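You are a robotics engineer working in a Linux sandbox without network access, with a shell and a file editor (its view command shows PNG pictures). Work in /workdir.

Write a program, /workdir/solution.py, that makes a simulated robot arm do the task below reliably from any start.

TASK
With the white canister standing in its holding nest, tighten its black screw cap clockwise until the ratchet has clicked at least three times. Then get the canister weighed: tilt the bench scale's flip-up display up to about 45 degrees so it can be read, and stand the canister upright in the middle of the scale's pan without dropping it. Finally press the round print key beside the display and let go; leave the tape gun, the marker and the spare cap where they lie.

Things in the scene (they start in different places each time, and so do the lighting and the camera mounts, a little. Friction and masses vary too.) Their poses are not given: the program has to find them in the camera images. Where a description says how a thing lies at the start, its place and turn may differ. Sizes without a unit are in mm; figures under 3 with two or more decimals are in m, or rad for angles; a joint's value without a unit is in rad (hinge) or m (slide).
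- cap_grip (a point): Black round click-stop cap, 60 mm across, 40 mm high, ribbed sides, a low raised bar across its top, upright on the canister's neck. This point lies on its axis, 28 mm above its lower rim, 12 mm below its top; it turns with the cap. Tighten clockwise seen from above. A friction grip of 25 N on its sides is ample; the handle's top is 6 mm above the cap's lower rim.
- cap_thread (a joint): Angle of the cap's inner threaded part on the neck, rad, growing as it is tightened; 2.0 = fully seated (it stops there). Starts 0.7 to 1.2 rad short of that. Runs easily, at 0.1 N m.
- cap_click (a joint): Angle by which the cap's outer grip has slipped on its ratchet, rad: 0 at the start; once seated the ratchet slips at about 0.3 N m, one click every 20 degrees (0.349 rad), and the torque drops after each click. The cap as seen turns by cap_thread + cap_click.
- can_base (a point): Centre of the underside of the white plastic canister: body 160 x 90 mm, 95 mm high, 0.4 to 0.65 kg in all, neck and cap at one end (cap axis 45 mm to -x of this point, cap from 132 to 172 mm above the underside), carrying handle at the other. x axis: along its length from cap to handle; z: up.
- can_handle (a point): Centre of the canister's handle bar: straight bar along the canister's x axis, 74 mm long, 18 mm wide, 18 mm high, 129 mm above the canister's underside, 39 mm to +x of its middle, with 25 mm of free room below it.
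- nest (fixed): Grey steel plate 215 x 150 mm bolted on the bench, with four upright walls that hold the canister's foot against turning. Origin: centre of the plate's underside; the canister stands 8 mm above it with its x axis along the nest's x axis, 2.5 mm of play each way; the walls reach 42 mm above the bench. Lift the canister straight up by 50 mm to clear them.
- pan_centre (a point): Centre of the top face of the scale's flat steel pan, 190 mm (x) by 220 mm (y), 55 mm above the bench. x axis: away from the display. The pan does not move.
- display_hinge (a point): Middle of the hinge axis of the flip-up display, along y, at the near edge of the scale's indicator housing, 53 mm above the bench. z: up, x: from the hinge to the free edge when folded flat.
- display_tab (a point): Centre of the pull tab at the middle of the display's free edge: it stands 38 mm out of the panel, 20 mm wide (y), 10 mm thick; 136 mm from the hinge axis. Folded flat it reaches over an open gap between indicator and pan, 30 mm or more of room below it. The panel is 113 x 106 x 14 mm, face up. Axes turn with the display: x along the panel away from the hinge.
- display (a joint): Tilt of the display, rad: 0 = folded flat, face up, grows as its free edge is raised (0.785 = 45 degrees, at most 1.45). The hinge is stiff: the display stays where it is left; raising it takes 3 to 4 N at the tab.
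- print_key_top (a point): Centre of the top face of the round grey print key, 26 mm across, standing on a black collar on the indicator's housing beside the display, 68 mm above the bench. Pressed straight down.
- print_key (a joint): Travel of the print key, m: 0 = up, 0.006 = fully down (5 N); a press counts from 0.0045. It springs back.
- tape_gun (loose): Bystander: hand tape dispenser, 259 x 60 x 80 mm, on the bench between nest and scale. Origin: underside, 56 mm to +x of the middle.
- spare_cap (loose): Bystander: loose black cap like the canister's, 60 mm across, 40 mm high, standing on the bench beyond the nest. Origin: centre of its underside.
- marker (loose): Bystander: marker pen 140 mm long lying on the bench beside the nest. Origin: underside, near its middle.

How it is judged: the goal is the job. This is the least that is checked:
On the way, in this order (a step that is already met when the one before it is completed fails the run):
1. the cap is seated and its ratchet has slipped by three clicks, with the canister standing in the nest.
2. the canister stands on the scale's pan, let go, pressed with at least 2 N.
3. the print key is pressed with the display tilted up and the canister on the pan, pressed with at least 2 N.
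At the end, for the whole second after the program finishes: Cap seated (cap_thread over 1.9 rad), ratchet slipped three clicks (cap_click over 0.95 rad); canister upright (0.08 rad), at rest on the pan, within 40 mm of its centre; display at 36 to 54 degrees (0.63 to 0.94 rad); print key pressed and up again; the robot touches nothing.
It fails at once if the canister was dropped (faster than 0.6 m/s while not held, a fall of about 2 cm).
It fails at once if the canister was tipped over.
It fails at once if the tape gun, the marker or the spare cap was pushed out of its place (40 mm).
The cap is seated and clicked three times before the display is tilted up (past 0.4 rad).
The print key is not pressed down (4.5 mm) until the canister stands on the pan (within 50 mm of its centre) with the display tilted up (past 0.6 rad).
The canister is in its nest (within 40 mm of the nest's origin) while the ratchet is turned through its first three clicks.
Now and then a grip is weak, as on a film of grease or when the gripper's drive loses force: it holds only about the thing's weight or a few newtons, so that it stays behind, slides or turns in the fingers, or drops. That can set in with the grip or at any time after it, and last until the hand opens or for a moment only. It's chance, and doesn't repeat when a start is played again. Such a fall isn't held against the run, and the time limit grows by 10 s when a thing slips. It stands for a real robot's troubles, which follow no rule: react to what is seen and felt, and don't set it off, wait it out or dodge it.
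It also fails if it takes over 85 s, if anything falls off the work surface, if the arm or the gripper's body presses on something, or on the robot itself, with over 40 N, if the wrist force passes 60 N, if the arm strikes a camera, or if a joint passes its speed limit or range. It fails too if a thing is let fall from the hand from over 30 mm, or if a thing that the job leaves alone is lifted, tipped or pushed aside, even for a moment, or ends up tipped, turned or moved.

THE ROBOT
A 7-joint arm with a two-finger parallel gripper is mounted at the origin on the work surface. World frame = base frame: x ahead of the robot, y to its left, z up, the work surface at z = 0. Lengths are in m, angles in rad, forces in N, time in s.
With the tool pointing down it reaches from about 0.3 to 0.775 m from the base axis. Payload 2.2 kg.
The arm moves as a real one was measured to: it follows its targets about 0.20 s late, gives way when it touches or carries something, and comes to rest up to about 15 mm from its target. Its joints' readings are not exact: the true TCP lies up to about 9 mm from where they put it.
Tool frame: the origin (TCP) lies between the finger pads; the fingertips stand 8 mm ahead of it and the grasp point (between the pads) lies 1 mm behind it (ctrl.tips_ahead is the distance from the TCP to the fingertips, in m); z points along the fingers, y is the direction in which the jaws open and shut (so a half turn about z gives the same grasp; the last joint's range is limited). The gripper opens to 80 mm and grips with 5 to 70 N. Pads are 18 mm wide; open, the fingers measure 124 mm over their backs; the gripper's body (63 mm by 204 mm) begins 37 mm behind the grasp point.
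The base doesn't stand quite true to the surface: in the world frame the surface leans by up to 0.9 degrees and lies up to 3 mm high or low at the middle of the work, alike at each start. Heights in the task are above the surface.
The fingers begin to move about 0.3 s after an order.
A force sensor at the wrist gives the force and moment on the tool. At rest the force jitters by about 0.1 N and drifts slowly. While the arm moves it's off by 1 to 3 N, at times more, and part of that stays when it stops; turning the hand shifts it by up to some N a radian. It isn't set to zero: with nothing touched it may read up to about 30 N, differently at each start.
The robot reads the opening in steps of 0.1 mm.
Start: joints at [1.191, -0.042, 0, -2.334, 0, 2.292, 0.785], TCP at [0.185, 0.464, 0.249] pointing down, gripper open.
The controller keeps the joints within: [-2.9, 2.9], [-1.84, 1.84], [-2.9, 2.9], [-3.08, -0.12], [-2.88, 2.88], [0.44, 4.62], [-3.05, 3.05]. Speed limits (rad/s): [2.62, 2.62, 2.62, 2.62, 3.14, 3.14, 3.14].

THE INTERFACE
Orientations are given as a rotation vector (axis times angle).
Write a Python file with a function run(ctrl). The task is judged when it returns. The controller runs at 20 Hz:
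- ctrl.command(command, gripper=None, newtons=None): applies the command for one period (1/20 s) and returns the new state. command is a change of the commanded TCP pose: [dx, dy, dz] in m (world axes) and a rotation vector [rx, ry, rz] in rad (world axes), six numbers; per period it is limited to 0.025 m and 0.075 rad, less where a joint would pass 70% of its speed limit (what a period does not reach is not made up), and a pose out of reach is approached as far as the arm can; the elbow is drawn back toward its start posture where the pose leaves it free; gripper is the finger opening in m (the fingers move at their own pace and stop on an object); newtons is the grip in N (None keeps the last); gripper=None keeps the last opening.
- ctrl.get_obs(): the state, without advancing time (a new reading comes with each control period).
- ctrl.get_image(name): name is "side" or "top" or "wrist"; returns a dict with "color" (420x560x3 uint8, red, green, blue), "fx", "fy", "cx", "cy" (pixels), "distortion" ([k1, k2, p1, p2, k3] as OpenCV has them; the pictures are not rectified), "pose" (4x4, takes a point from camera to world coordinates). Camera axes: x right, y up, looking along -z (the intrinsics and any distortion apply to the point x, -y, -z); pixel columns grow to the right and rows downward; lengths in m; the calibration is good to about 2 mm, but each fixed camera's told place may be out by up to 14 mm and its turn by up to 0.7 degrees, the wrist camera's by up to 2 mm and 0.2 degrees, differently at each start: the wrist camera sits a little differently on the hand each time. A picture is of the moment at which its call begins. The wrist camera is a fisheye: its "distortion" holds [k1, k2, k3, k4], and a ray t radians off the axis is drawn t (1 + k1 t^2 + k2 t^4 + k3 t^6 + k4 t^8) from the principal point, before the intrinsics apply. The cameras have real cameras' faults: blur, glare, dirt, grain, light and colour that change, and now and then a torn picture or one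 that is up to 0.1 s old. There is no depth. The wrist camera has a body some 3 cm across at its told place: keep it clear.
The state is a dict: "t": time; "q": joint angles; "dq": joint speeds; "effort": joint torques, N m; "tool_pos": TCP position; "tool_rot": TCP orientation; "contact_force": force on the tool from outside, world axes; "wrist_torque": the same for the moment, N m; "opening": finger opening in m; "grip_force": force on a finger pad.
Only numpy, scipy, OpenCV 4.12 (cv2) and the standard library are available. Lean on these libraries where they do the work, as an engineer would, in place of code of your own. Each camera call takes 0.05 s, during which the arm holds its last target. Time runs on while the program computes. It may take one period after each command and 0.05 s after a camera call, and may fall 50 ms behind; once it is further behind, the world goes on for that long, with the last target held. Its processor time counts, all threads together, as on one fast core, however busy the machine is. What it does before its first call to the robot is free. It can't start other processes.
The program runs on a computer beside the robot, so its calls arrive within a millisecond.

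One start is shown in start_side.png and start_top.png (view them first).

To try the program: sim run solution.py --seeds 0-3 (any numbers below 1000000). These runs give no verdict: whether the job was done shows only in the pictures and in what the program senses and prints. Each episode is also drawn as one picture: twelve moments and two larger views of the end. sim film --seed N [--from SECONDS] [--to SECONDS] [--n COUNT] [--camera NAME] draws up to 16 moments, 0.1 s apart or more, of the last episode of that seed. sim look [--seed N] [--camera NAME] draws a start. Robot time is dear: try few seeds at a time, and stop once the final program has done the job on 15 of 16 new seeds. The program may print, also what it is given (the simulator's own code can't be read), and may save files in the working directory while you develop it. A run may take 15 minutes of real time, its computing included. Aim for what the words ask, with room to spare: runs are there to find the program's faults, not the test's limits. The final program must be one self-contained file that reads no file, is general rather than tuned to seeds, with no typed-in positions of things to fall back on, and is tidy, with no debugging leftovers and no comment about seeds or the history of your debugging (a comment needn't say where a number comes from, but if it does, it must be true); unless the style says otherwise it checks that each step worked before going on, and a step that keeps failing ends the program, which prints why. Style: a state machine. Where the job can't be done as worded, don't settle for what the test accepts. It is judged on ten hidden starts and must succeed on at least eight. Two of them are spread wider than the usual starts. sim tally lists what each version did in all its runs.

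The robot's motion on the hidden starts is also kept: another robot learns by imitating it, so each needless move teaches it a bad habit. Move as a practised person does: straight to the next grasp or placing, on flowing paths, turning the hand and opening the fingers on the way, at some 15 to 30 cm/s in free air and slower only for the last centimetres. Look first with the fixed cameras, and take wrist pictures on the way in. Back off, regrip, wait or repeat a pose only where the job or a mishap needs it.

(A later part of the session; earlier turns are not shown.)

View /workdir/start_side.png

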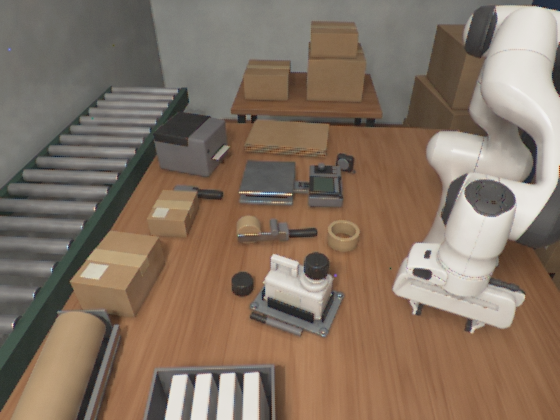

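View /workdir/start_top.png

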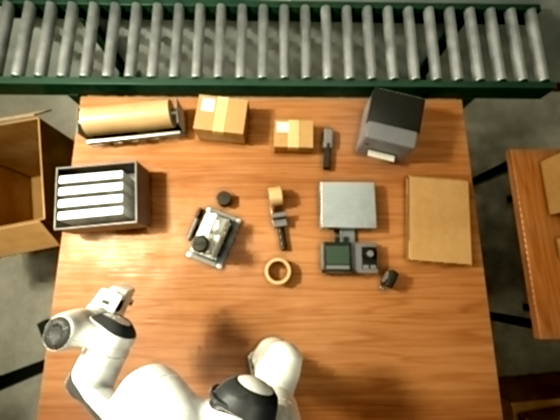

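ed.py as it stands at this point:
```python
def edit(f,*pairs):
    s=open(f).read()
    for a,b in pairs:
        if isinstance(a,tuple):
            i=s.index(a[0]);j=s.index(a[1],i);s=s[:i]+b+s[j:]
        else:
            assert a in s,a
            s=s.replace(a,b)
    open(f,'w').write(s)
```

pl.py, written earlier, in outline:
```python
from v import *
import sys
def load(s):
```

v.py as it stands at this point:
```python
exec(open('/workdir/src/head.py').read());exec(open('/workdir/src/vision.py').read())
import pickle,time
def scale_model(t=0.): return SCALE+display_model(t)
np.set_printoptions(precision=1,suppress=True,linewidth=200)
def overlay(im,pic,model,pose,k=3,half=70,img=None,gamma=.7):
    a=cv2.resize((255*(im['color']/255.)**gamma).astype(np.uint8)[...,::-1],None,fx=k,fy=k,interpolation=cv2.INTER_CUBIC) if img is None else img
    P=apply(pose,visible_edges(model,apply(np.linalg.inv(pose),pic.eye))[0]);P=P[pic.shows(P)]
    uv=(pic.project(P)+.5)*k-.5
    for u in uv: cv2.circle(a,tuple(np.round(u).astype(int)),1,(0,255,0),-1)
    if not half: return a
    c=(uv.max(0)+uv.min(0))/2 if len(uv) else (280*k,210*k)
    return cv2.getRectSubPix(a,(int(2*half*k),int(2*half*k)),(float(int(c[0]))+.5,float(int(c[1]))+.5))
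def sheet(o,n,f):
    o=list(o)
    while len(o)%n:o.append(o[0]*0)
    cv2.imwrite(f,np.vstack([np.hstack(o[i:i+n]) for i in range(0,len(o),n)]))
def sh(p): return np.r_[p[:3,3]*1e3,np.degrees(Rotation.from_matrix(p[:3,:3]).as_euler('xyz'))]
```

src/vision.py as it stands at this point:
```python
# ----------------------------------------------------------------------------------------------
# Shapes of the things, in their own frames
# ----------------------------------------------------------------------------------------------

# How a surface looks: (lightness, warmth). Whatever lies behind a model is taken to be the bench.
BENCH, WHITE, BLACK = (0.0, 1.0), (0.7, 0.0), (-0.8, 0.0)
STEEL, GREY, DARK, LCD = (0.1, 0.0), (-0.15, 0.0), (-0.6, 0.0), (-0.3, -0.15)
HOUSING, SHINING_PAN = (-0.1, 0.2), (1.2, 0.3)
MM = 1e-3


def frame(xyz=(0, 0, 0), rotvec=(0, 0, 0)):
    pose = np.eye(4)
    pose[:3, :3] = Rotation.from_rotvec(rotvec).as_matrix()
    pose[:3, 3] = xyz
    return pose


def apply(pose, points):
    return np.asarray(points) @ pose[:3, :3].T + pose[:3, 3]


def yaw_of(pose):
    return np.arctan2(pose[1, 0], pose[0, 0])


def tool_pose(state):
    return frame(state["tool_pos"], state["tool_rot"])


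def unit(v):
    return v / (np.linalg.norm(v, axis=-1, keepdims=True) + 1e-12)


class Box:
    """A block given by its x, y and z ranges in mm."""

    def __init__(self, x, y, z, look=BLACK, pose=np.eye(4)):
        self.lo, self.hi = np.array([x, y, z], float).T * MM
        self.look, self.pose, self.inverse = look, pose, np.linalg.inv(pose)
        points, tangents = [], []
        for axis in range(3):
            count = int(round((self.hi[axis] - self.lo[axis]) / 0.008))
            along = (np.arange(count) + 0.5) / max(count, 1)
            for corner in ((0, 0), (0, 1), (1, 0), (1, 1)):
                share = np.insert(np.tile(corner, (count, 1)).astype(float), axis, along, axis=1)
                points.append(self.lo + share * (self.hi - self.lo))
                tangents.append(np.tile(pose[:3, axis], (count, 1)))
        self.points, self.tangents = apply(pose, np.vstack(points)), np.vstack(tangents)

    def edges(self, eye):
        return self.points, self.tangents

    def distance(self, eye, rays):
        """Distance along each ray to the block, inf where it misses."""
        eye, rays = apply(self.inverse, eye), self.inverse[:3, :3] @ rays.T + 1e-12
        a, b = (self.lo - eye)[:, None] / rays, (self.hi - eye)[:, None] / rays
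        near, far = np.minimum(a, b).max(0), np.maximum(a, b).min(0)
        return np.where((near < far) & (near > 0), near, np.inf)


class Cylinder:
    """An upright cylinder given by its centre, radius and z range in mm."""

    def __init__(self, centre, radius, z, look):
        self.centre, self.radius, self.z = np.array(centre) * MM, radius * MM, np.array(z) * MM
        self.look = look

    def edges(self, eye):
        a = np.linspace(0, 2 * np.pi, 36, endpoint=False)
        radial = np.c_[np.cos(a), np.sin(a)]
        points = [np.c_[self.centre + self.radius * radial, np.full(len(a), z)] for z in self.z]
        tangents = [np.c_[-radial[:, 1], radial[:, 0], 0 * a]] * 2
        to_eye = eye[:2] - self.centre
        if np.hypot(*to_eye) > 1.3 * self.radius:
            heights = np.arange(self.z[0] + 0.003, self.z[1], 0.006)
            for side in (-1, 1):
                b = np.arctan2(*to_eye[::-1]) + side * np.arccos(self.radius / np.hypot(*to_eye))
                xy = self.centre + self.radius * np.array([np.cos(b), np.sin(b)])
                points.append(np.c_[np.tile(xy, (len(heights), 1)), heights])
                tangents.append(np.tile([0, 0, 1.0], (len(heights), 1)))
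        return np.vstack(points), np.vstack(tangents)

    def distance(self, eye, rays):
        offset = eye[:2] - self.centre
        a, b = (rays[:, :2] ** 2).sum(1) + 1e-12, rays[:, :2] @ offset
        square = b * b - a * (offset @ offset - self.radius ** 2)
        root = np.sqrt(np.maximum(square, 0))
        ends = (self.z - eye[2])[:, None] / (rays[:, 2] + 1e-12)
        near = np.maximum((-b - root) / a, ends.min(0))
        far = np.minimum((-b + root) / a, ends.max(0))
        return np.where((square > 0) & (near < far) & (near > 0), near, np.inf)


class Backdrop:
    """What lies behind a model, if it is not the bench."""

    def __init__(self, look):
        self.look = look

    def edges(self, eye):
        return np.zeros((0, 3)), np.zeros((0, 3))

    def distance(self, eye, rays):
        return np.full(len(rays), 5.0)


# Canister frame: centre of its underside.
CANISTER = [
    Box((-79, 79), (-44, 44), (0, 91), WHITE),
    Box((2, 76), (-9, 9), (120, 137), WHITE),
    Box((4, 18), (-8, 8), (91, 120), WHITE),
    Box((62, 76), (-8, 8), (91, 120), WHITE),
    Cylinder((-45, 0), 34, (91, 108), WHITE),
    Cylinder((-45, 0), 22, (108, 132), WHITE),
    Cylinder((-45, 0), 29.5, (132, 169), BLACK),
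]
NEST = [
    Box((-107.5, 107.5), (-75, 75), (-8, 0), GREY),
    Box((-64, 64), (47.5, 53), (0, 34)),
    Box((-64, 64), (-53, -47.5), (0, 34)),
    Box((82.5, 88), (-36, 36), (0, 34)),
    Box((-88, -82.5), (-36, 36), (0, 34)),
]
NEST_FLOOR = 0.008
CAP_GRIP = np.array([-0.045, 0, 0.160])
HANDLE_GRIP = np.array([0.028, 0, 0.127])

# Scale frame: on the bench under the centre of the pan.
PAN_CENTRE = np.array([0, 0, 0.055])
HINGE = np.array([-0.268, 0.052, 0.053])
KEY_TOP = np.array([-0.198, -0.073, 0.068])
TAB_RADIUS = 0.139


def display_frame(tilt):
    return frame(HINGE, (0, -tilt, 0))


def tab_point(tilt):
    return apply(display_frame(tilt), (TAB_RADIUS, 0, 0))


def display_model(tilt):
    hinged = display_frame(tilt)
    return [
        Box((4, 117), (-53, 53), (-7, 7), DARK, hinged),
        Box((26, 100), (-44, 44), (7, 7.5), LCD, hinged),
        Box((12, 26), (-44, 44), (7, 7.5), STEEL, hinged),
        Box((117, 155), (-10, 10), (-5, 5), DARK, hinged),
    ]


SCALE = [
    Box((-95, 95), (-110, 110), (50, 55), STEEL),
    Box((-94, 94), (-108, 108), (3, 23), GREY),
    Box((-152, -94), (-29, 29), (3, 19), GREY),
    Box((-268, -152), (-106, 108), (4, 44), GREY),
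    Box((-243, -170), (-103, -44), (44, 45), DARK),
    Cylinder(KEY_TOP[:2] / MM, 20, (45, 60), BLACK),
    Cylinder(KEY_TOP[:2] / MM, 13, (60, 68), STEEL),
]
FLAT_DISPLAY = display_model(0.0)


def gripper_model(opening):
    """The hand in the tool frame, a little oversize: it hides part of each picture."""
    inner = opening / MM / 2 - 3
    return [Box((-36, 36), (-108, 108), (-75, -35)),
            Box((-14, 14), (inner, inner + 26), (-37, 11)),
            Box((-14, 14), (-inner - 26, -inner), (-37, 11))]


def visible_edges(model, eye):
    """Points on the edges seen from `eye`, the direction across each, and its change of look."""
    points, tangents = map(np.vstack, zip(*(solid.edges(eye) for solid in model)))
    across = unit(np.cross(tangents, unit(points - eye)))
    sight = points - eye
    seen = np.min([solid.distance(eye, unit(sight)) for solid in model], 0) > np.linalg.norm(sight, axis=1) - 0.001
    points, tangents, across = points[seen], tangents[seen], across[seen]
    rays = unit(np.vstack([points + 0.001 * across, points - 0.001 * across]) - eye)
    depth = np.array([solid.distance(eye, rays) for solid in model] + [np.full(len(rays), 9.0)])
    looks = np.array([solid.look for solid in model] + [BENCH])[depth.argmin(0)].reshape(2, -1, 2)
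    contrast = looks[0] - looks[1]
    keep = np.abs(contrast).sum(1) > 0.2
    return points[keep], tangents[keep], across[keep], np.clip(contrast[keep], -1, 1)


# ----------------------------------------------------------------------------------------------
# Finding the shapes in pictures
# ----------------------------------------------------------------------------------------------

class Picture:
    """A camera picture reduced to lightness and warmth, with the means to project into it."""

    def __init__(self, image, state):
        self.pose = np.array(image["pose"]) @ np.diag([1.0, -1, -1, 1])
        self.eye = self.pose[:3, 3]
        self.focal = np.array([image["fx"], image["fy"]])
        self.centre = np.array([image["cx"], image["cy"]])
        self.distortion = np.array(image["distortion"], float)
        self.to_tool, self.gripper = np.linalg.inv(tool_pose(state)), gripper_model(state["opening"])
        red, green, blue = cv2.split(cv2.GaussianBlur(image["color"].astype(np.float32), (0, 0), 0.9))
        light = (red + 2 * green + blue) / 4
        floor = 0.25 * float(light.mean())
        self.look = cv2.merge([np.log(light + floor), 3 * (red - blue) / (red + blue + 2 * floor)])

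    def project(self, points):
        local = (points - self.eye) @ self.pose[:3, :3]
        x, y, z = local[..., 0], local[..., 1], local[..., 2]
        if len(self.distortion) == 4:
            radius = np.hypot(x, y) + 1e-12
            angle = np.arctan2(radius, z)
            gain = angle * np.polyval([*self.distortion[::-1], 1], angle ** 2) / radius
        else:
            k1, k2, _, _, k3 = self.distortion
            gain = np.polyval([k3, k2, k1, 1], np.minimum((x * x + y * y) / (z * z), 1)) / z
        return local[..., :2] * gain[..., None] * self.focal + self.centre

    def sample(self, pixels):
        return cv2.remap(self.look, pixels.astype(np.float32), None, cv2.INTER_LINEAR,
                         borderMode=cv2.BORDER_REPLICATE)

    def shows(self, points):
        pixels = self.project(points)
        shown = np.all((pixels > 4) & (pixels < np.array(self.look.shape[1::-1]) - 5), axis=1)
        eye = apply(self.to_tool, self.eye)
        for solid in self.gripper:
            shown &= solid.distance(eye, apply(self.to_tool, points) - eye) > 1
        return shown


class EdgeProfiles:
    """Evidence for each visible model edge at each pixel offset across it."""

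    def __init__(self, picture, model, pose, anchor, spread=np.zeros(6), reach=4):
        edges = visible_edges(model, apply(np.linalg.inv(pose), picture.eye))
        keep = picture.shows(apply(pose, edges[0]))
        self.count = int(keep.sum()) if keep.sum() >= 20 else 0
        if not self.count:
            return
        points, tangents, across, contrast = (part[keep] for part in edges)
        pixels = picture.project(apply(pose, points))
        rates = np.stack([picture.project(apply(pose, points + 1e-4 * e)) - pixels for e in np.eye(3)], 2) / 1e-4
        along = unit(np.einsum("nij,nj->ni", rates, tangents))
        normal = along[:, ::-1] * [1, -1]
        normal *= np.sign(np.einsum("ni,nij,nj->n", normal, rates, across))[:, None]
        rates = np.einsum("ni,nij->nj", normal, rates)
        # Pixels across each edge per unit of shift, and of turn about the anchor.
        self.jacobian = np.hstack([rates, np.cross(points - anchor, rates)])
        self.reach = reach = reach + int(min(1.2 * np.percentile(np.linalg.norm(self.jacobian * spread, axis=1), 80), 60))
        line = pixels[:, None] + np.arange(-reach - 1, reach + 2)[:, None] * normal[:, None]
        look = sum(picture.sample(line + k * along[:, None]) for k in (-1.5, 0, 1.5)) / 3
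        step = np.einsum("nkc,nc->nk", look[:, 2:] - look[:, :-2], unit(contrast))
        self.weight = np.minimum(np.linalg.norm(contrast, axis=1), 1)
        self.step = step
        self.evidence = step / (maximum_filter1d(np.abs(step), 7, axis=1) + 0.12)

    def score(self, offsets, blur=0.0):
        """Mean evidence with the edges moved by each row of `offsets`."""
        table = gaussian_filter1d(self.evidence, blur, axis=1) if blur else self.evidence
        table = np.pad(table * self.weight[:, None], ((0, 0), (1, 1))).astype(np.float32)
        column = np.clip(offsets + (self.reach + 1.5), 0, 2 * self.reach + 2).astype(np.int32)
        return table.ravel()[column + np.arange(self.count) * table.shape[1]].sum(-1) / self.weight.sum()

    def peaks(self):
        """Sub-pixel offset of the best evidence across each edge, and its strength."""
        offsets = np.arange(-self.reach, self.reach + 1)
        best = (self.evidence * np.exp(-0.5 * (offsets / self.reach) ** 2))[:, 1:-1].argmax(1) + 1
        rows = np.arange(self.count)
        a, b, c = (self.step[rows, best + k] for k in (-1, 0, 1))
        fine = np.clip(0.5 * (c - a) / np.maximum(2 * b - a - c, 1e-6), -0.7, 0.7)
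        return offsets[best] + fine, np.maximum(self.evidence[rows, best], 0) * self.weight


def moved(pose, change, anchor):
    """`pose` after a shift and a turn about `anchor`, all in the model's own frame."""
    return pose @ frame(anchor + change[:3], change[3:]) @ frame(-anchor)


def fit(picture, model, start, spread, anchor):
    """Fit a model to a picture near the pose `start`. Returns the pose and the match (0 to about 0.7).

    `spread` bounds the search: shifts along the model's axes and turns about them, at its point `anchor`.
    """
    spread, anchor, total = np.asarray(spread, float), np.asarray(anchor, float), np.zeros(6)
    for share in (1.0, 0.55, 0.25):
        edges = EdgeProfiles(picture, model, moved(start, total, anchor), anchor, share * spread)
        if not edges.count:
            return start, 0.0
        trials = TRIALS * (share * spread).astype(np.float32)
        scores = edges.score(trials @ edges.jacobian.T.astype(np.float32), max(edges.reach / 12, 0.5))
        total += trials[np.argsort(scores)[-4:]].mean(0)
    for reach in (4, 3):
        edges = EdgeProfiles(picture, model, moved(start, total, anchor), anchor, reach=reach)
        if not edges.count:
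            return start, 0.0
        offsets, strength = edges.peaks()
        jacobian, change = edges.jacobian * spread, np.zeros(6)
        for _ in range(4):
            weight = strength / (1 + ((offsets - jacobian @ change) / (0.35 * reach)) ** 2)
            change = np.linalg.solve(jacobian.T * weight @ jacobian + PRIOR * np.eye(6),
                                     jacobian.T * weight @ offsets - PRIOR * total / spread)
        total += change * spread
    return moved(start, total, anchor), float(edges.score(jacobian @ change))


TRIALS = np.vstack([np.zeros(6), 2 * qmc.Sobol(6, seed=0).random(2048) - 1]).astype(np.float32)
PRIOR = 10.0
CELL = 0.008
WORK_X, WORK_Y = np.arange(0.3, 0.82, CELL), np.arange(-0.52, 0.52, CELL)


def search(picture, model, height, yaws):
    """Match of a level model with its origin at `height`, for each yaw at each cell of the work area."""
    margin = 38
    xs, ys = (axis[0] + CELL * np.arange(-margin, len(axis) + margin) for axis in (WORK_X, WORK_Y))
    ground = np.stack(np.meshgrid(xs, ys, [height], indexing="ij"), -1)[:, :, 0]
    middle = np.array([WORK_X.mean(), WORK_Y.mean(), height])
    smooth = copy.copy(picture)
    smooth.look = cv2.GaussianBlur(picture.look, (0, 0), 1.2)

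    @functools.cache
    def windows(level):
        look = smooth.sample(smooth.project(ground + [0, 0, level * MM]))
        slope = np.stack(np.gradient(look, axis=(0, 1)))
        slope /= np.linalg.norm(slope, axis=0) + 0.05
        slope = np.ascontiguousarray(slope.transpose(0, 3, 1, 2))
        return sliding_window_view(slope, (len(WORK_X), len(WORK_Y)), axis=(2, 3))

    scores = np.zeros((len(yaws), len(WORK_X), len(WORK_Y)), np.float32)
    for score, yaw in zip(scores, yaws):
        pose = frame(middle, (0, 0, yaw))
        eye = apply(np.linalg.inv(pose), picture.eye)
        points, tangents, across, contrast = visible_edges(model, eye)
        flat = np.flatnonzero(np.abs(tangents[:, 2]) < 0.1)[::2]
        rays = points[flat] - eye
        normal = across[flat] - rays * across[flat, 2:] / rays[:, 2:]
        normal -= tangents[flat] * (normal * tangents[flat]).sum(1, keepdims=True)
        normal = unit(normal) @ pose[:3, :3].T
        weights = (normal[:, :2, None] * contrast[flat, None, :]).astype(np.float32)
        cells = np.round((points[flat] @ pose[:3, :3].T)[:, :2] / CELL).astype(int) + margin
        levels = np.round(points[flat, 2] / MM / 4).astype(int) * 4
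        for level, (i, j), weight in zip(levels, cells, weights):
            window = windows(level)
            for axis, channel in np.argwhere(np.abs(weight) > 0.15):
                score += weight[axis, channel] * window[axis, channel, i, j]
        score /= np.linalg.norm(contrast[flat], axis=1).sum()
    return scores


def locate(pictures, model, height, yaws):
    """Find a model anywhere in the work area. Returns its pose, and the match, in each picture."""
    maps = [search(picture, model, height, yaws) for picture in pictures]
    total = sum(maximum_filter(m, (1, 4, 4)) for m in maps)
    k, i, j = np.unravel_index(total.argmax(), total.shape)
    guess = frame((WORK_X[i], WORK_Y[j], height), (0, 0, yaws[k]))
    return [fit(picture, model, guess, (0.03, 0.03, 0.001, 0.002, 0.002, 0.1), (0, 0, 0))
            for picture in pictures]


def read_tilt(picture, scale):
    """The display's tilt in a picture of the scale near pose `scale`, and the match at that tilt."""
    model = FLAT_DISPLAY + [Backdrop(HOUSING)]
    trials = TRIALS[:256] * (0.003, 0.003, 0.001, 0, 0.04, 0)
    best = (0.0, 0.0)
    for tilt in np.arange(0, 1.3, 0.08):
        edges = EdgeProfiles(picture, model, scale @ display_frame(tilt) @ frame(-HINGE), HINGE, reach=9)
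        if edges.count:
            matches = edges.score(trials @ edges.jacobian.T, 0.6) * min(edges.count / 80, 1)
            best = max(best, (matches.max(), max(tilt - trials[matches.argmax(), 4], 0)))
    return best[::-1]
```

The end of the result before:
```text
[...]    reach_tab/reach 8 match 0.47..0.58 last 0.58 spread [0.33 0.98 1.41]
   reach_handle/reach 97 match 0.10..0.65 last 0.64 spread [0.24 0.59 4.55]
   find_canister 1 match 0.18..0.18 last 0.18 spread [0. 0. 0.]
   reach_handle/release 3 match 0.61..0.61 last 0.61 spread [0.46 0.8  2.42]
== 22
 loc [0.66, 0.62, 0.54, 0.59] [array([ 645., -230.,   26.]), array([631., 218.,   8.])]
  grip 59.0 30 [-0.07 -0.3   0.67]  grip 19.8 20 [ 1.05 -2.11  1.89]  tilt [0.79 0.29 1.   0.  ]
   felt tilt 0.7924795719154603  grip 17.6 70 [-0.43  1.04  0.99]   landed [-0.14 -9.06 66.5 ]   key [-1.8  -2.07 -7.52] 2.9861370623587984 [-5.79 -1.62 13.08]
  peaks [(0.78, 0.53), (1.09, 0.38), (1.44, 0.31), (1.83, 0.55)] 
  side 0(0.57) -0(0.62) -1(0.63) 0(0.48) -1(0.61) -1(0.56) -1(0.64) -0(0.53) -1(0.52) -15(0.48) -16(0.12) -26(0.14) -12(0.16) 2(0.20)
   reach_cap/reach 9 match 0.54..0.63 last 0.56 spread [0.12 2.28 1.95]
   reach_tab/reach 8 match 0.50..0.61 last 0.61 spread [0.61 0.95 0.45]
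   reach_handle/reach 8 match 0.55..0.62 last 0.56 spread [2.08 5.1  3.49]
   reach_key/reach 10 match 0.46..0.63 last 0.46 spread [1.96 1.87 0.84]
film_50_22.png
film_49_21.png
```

```bash
cd /workdir; sim film --seed 22 --from 19.5 --to 25 --n 12; python3 pl.py 22 17 26 >/dev/null
```

View /workdir/pics/film_49_21.png

View /workdir/pics/film_50_22.png

View /tmp/a.png

```text
picture: /workdir/pics/part_2_22.png
```

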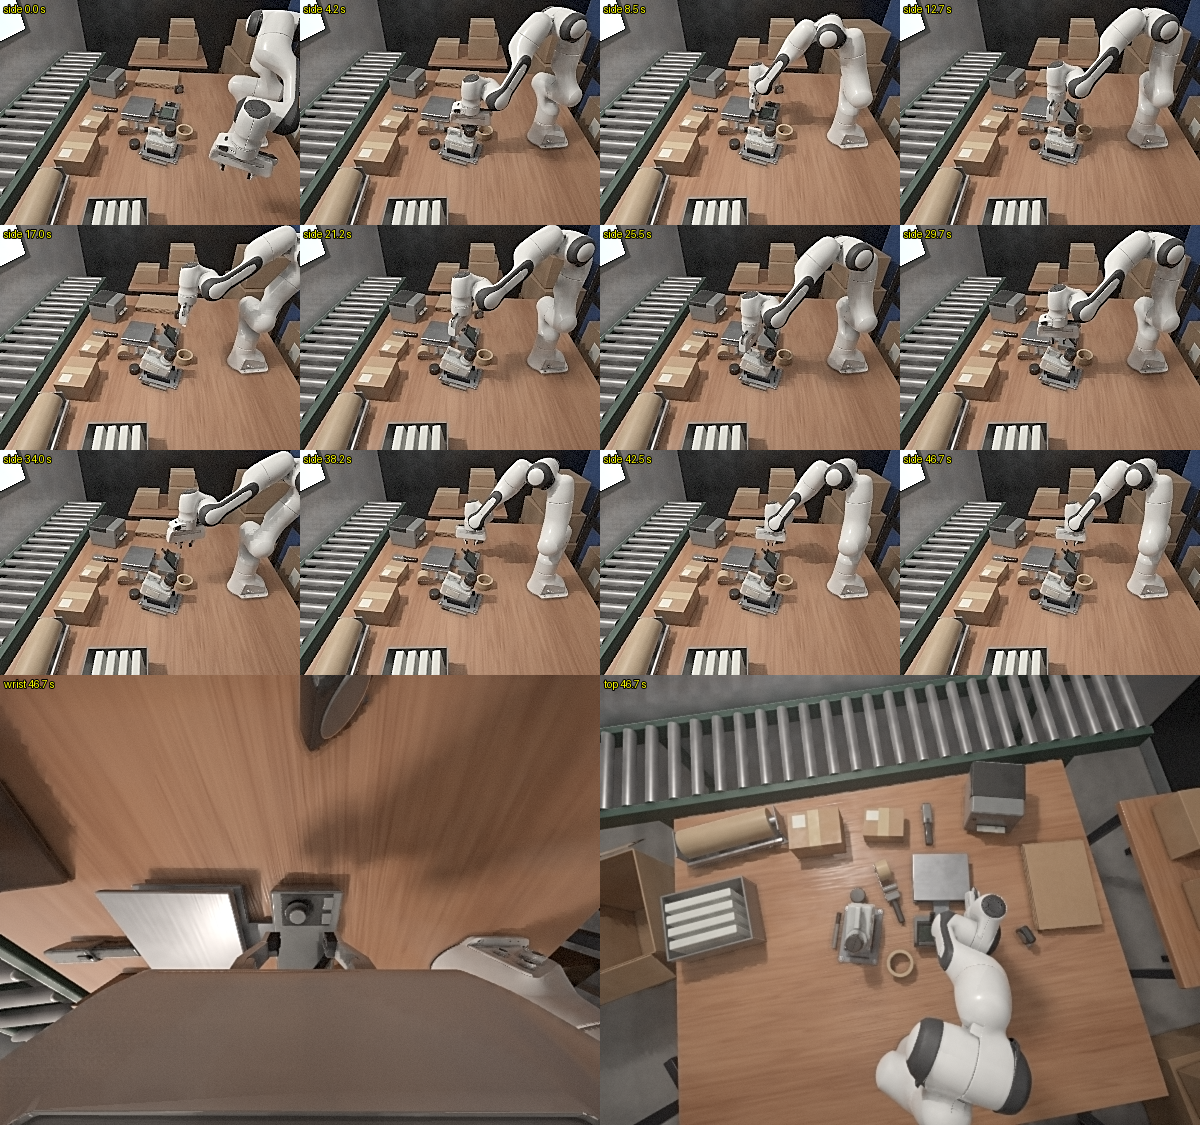

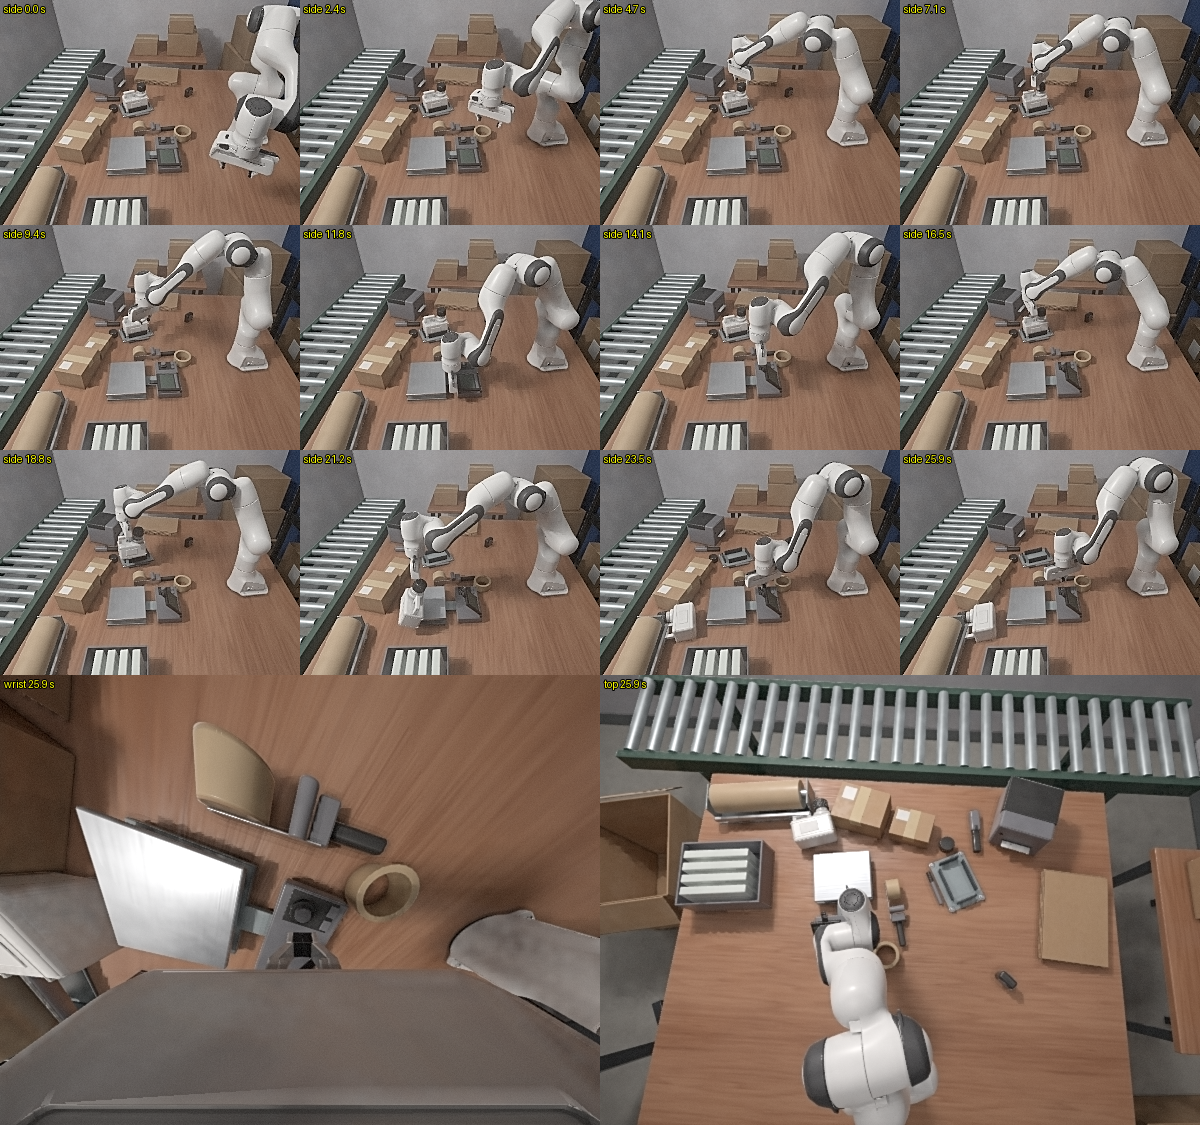

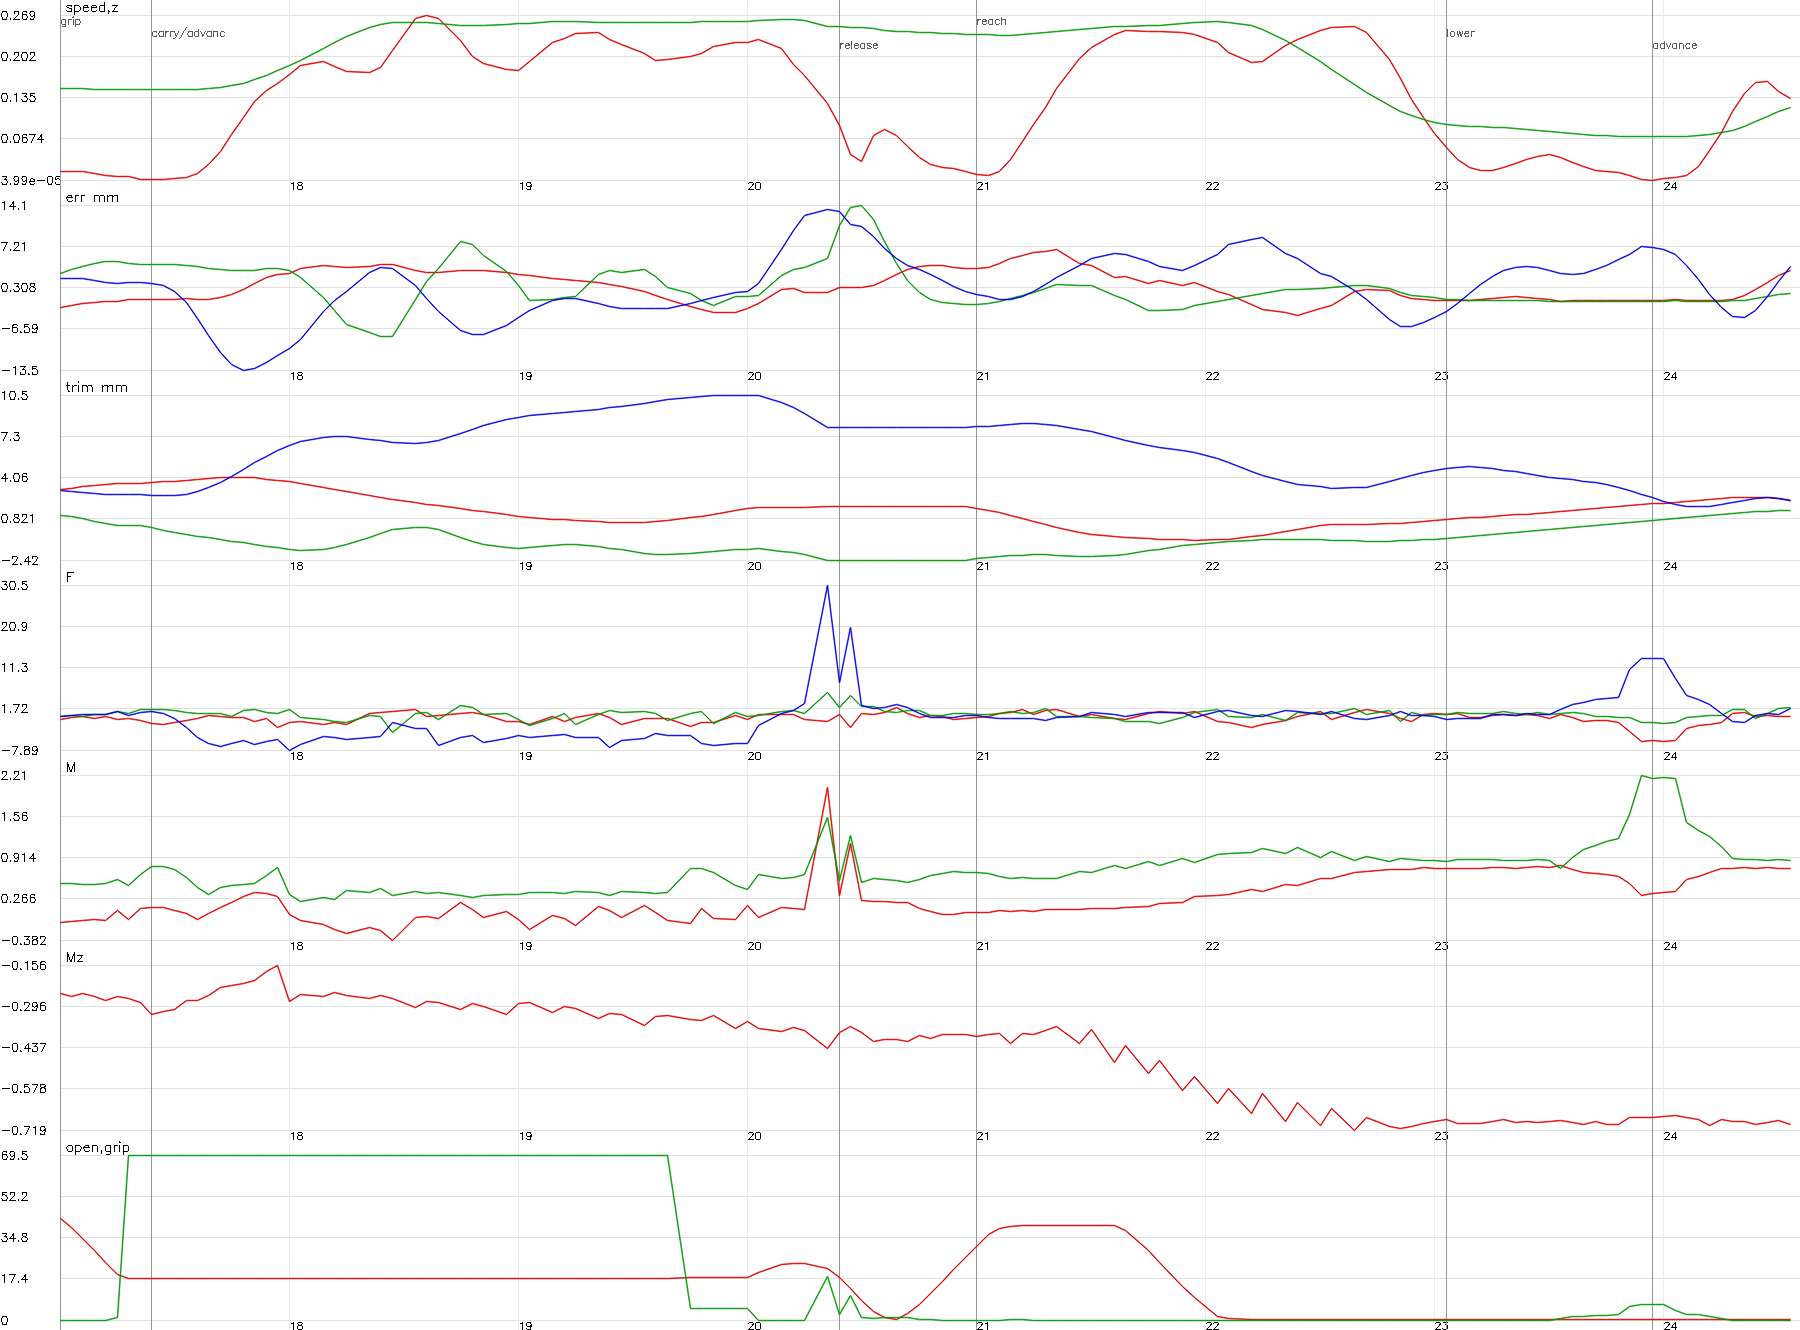

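```bash
cd /workdir; python3 - <<'E'
from ed import edit
edit('src/vision.py',("(1.2, 0.3)","(1.0, 0.6)"),
(("def search(","def read_tilt"),'''def search(picture, model, attitudes):
    """Match of a model, in each attitude (a pose with only height and turn), at each cell of the work area."""
    margin = 38
    xs, ys = (axis[0] + CELL * np.arange(-margin, len(axis) + margin) for axis in (WORK_X, WORK_Y))
    ground = np.stack(np.meshgrid(xs, ys, [0.0], indexing="ij"), -1)[:, :, 0]
    middle = frame((WORK_X.mean(), WORK_Y.mean(), 0))
    smooth = copy.copy(picture)
    smooth.look = cv2.GaussianBlur(picture.look, (0, 0), 1.2)

    @functools.cache
    def slopes(level):
        """Gradients of the picture redrawn on a level plane, as a window for each shift of a point."""
        look = smooth.sample(smooth.project(ground + [0, 0, level * LEVEL]))
        slope = np.stack(np.gradient(look, axis=(0, 1)))
        slope /= np.linalg.norm(slope, axis=0) + 0.05
        slope = np.ascontiguousarray(slope.transpose(0, 3, 1, 2))
        return sliding_window_view(slope, (len(WORK_X), len(WORK_Y)), axis=(2, 3))

    scores = np.zeros((len(attitudes), len(WORK_X), len(WORK_Y)), np.float32)
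    for score, attitude in zip(scores, attitudes):
        eye = apply(np.linalg.inv(middle @ attitude), picture.eye)
        points, tangents, across, contrast = visible_edges(model, eye)
        flat = np.flatnonzero(np.abs(tangents[:, 2]) < 0.1)[::2]
        rays, tangents, across = (v[flat] @ attitude[:3, :3].T for v in (points - eye, tangents, across))
        tangents, across = ((v - rays * v[:, 2:] / rays[:, 2:])[:, :2] for v in (tangents, across))
        normal = unit(across - unit(tangents) * (across * unit(tangents)).sum(1, keepdims=True))
        weights = (normal[:, :, None] * contrast[flat, None, :]).astype(np.float32)
        cells = np.round(apply(attitude, points[flat]) / (CELL, CELL, LEVEL)).astype(int) + (margin, margin, 0)
        for (i, j, level), weight in zip(cells, weights):
            for axis, channel in np.argwhere(np.abs(weight) > 0.15):
                score += weight[axis, channel] * slopes(level)[axis, channel, i, j]
        score /= np.linalg.norm(contrast[flat], axis=1).sum()
    return scores


def locate(pictures, model, attitudes, spread=(0.03, 0.03, 0.001, 0.002, 0.002, 0.1), near=None):
    """Find a model in the work area, or `near` a point. Returns its pose, and the match, in each picture."""
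    total = sum(maximum_filter(search(picture, model, attitudes), (1, 4, 4)) for picture in pictures)
    if near is not None:
        total *= np.hypot(WORK_X[:, None] - near[0], WORK_Y - near[1]) < 0.16
    k, i, j = np.unravel_index(total.argmax(), total.shape)
    guess = frame((WORK_X[i], WORK_Y[j], 0)) @ attitudes[k]
    return [fit(picture, model, guess, spread, (0, 0, 0)) for picture in pictures]


def standing(height, yaws, pitch=0.0):
    return [frame((0, 0, height), (0, 0, yaw)) @ frame(rotvec=(0, pitch, 0)) for yaw in yaws]


'''),("CELL = 0.008","CELL, LEVEL = 0.008, 0.004"))
E
cat > t10.py <<'E'
from pl import *
np.set_printoptions(precision=1);o=[]
for s,k,near,yaw in((21,0,(.47,.16),-.25),(21,1,(.47,.16),-.25),(4,1,(.56,.31),-.4),(4,0,(.56,.31),-.4),(4,1,(.62,-.1),-.1),(4,1,(.5,-.25),-.1)):
    L=load(s);I=[i for i,l in enumerate(L) if l[0]=='img' and l[1]=='top'][1+k];ims=[L[I],L[I+1]];P=[Picture(l[3],l[2]) for l in ims]
    t=time.process_time();R=[]
    for floor,pitch in [(f,p) for f in(.004,.055) for p in(-.4,-.2,0,.2)]:
        r=locate(P,CANISTER,standing(floor+.08*abs(pitch),yaw+np.linspace(-.7,.7,7),pitch),(.025,.025,.012,.08,.14,.15),near);R.append(r)
        print(s,floor,pitch,sh(r[0][0]),sh(r[1][0]),'%.2f %.2f'%(r[0][1],r[1][1]))
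    print(time.process_time()-t)
    r=max(R,key=lambda r:r[0][1]+r[1][1]);o+=[overlay(l[3],p,CANISTER,q[0],3,55,gamma=1) for l,p,q in zip(ims,P,r)]
sheet(o,4,'/tmp/a.png')
E
OPENBLAS_NUM_THREADS=1 python3 t10.py
```

View /tmp/a.png

```text
21 0.004 -0.4 [514.8 139.4  37.5   1.  -21.8 -14.8] [490.5 117.6  23.6  -3.9 -18.8 -12.3] 0.57 0.50
21 0.004 -0.2 [514.8 142.4  24.8   1.5 -20.  -14.1] [485.2 118.   19.1  -2.2 -15.9 -15.7] 0.54 0.49
21 0.004 0 [448.5 168.1   5.7   1.7   4.  -16.9] [483.4 126.5  13.7   2.2 -13.6 -17.7] 0.41 0.42
21 0.004 0.2 [443.8 167.4  19.5   1.2   8.1 -17. ] [424.6 187.4  20.9   1.5   9.3 -15.5] 0.39 0.27
21 0.055 -0.4 [502.8 139.6  87.7   1.6 -25.5 -19. ] [494.  104.2  92.6  -1.1 -29.6 -13.2] 0.53 0.22
21 0.055 -0.2 [502.4 137.3  74.4   2.  -18.2 -14.8] [466.9 107.4  70.6  -0.1 -16.8 -16.1] 0.53 0.23
21 0.055 0 [444.3 157.6  57.4   0.8   3.5 -16.6] [474.  146.5  46.8  -4.7 -11.7 -17.2] 0.40 0.40
21 0.055 0.2 [441.5 157.1  74.3   0.9   6.5 -16.3] [471.  151.4  65.3   0.8   6.6 -10.2] 0.39 0.21
1.545443205
21 0.004 -0.4 [514.4 134.6  37.8  -0.  -20.4 -10.7] [491.4 118.6  24.2  -3.5 -19.  -11.5] 0.56 0.50
21 0.004 -0.2 [514.7 136.7  24.2  -3.  -16.4 -12. ] [489.1 113.8  17.6  -2.3 -17.4 -13.4] 0.57 0.50
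21 0.004 0 [479.9 144.2   5.1  -1.   -2.   -6.3] [461.8 170.3   5.8   3.   -3.1  -6.6] 0.37 0.25
21 0.004 0.2 [438.7 165.6  19.4   1.3  12.  -24.1] [424.3 199.5  22.5   3.5  10.9 -24.5] 0.32 0.30
21 0.055 -0.4 [501.4 132.6  86.8   2.  -18.3  -9.8] [491.6 101.8  93.3  -0.3 -20.9   4.4] 0.57 0.23
21 0.055 -0.2 [498.5 139.3  75.6  -1.6 -11.9  -5.8] [482.9 171.7  59.4  -1.3 -14.5  -8.9] 0.53 0.26
21 0.055 0 [442.5 174.3  54.6  -0.7   0.1 -39.4] [435.3 179.9  52.1  -0.7   3.7 -37.2] 0.39 0.22
21 0.055 0.2 [457.   67.3  69.9   0.9  13.1  -0.6] [435.5  73.2  76.3   1.2   8.4  -0.1] 0.37 0.18
1.386069135
4 0.004 -0.4 [575.9 280.9  29.    0.2 -14.4 -44.9] [576.4 269.7  30.3  -1.7 -18.4 -52.9] 0.43 0.37
4 0.004 -0.2 [569.3 295.8  16.4   0.6  -7.5 -42.1] [571.2 276.7  16.6  -3.3 -12.5 -48.7] 0.48 0.44
4 0.004 0 [562.9 318.3   3.4   0.9   1.9 -24.8] [569.3 313.2  -5.1  -0.4  -0.1 -23.9] 0.64 0.49
4 0.004 0.2 [538.  328.7  18.5   3.   12.3 -26.9] [537.4 347.8  13.7   0.9  12.1 -34.7] 0.53 0.35
4 0.055 -0.4 [559.3 270.   90.2  -2.  -15.1 -58. ] [568.8 301.2  77.4  -3.7 -20.6 -55.6] 0.30 0.32
4 0.055 -0.2 [566.8 290.2  68.9   2.6  -8.9 -32.6] [577.6 316.9  67.4  -2.3 -14.2 -41.3] 0.49 0.28
4 0.055 0 [555.1 305.9  52.5   1.1   0.9 -23.8] [569.6 294.8  56.   -0.6  -5.1 -25. ] 0.59 0.14
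4 0.055 0.2 [529.4 315.2  67.2   3.9  12.4 -26.6] [565.5 336.6  70.3   1.5  10.8 -39.2] 0.53 0.20
2.0129272470000004
4 0.004 -0.4 [576.4 286.5  33.7  -1.7 -27.8 -29.4] [577.7 303.5  23.9   0.8 -10.1 -43.9] 0.23 0.33
4 0.004 -0.2 [592.4 320.1  21.1  -1.6  -5.7 -31.4] [577.6 308.5  17.5  -1.1  -7.3 -34.8] 0.33 0.38
4 0.004 0 [569.4 318.7   3.6   0.7   1.7 -21.5] [569.1 316.9  -1.7   0.   -0.1 -24. ] 0.31 0.43
4 0.004 0.2 [507.9 327.2  18.   -0.1  14.9 -52.2] [536.5 346.4  14.6   1.7  12.4 -50.1] 0.16 0.29
4 0.055 -0.4 [585.9 324.9  86.8  -1.1 -22.6 -43.8] [572.3 325.6  81.    1.4 -16.6 -55.3] -0.03 0.29
4 0.055 -0.2 [526.  362.3  69.5   0.6 -18.8 -62.3] [569.2 321.5  72.8   0.8 -14.5 -57.9] 0.18 0.26
4 0.055 0 [561.1 319.1  55.6   0.3   4.3 -47.8] [535.8 363.8  51.8  -1.1   6.3 -44.5] 0.21 0.24
4 0.055 0.2 [494.5 401.5  77.    0.7   6.  -61.8] [533.5 384.5  66.4   2.6   9.5 -58.7] 0.24 0.25
1.6825850120000005
4 0.004 -0.4 [ 677.2 -179.9   40.2    0.7  -29.5   -7.7] [ 689.3 -152.2   37.3   -0.9  -28.7   -7.8] 0.34 0.31
4 0.004 -0.2 [ 652.9 -177.5   23.8   -0.5   -9.4   -6.6] [ 661.8 -160.9   19.2   -0.4  -12.6  -10.2] 0.33 0.25
4 0.004 0 [ 655.7 -178.7    5.    -0.7    2.2   -7.7] [ 662.  -172.5    3.6    0.5    2.    -8. ] 0.28 0.26
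4 0.004 0.2 [ 644.6 -175.6   20.2    0.7   12.2   -9.2] [ 652.9 -154.9   19.1    1.5    5.5  -16.3] 0.30 0.22
4 0.055 -0.4 [ 511.1 -184.7   90.1    0.9  -12.3  -18.6] [ 486.  -212.    89.     2.1  -29.1  -22.2] 0.20 0.18
4 0.055 -0.2 [580.4  39.6  72.2  -1.8 -14.   38.1] [552.4  30.6  70.   -1.7 -17.5  38.9] 0.30 0.21
4 0.055 0 [ 642.  -174.    54.6   -0.4   -2.1   -7.4] [ 641.2 -161.1   51.6    1.     1.3   -8.6] 0.32 0.21
4 0.055 0.2 [ 628.3 -171.6   68.1   -0.4   14.2   -8.3] [ 630.9 -161.7   65.7    0.1   11.3   -2.5] 0.29 0.20
1.8693301939999998
4 0.004 -0.4 [ 474.  -186.5   37.8    1.9  -17.5  -48.7] [ 502.3 -163.2   37.1   -4.3  -22.9  -41.3] 0.15 0.21
4 0.004 -0.2 [ 652.9 -177.5   23.8   -0.5   -9.4   -6.6] [ 661.8 -160.9   19.2   -0.4  -12.6  -10.2] 0.33 0.25
4 0.004 0 [ 456.1 -298.9    4.    -0.7   -0.2  -47.6] [ 443.  -286.5    3.6   -2.4    5.1  -54. ] 0.31 0.24
4 0.004 0.2 [ 629.2 -291.8   19.     0.1   11.1  -12.1] [ 630.6 -307.4   18.9    0.5    9.6  -14.4] 0.23 0.17
4 0.055 -0.4 [ 520.3 -232.5  100.1    3.2  -24.8  -42.7] [ 483.5 -226.9   85.2    1.8  -24.6  -33.5] 0.22 0.21
4 0.055 -0.2 [ 452.9 -180.3   72.8   -0.6  -12.6  -49.8] [ 454.3 -200.    79.7    1.7  -12.5  -44.7] 0.26 0.25
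4 0.055 0 [ 642.  -174.    54.6   -0.4   -2.1   -7.4] [ 641.2 -161.1   51.6    1.     1.3   -8.6] 0.32 0.21
4 0.055 0.2 [ 404.9 -152.1   70.     2.3   12.3  -17.1] [ 415.9 -159.4   67.9    1.3    7.8  -21.9] 0.22 0.30
1.5343227760000016
```

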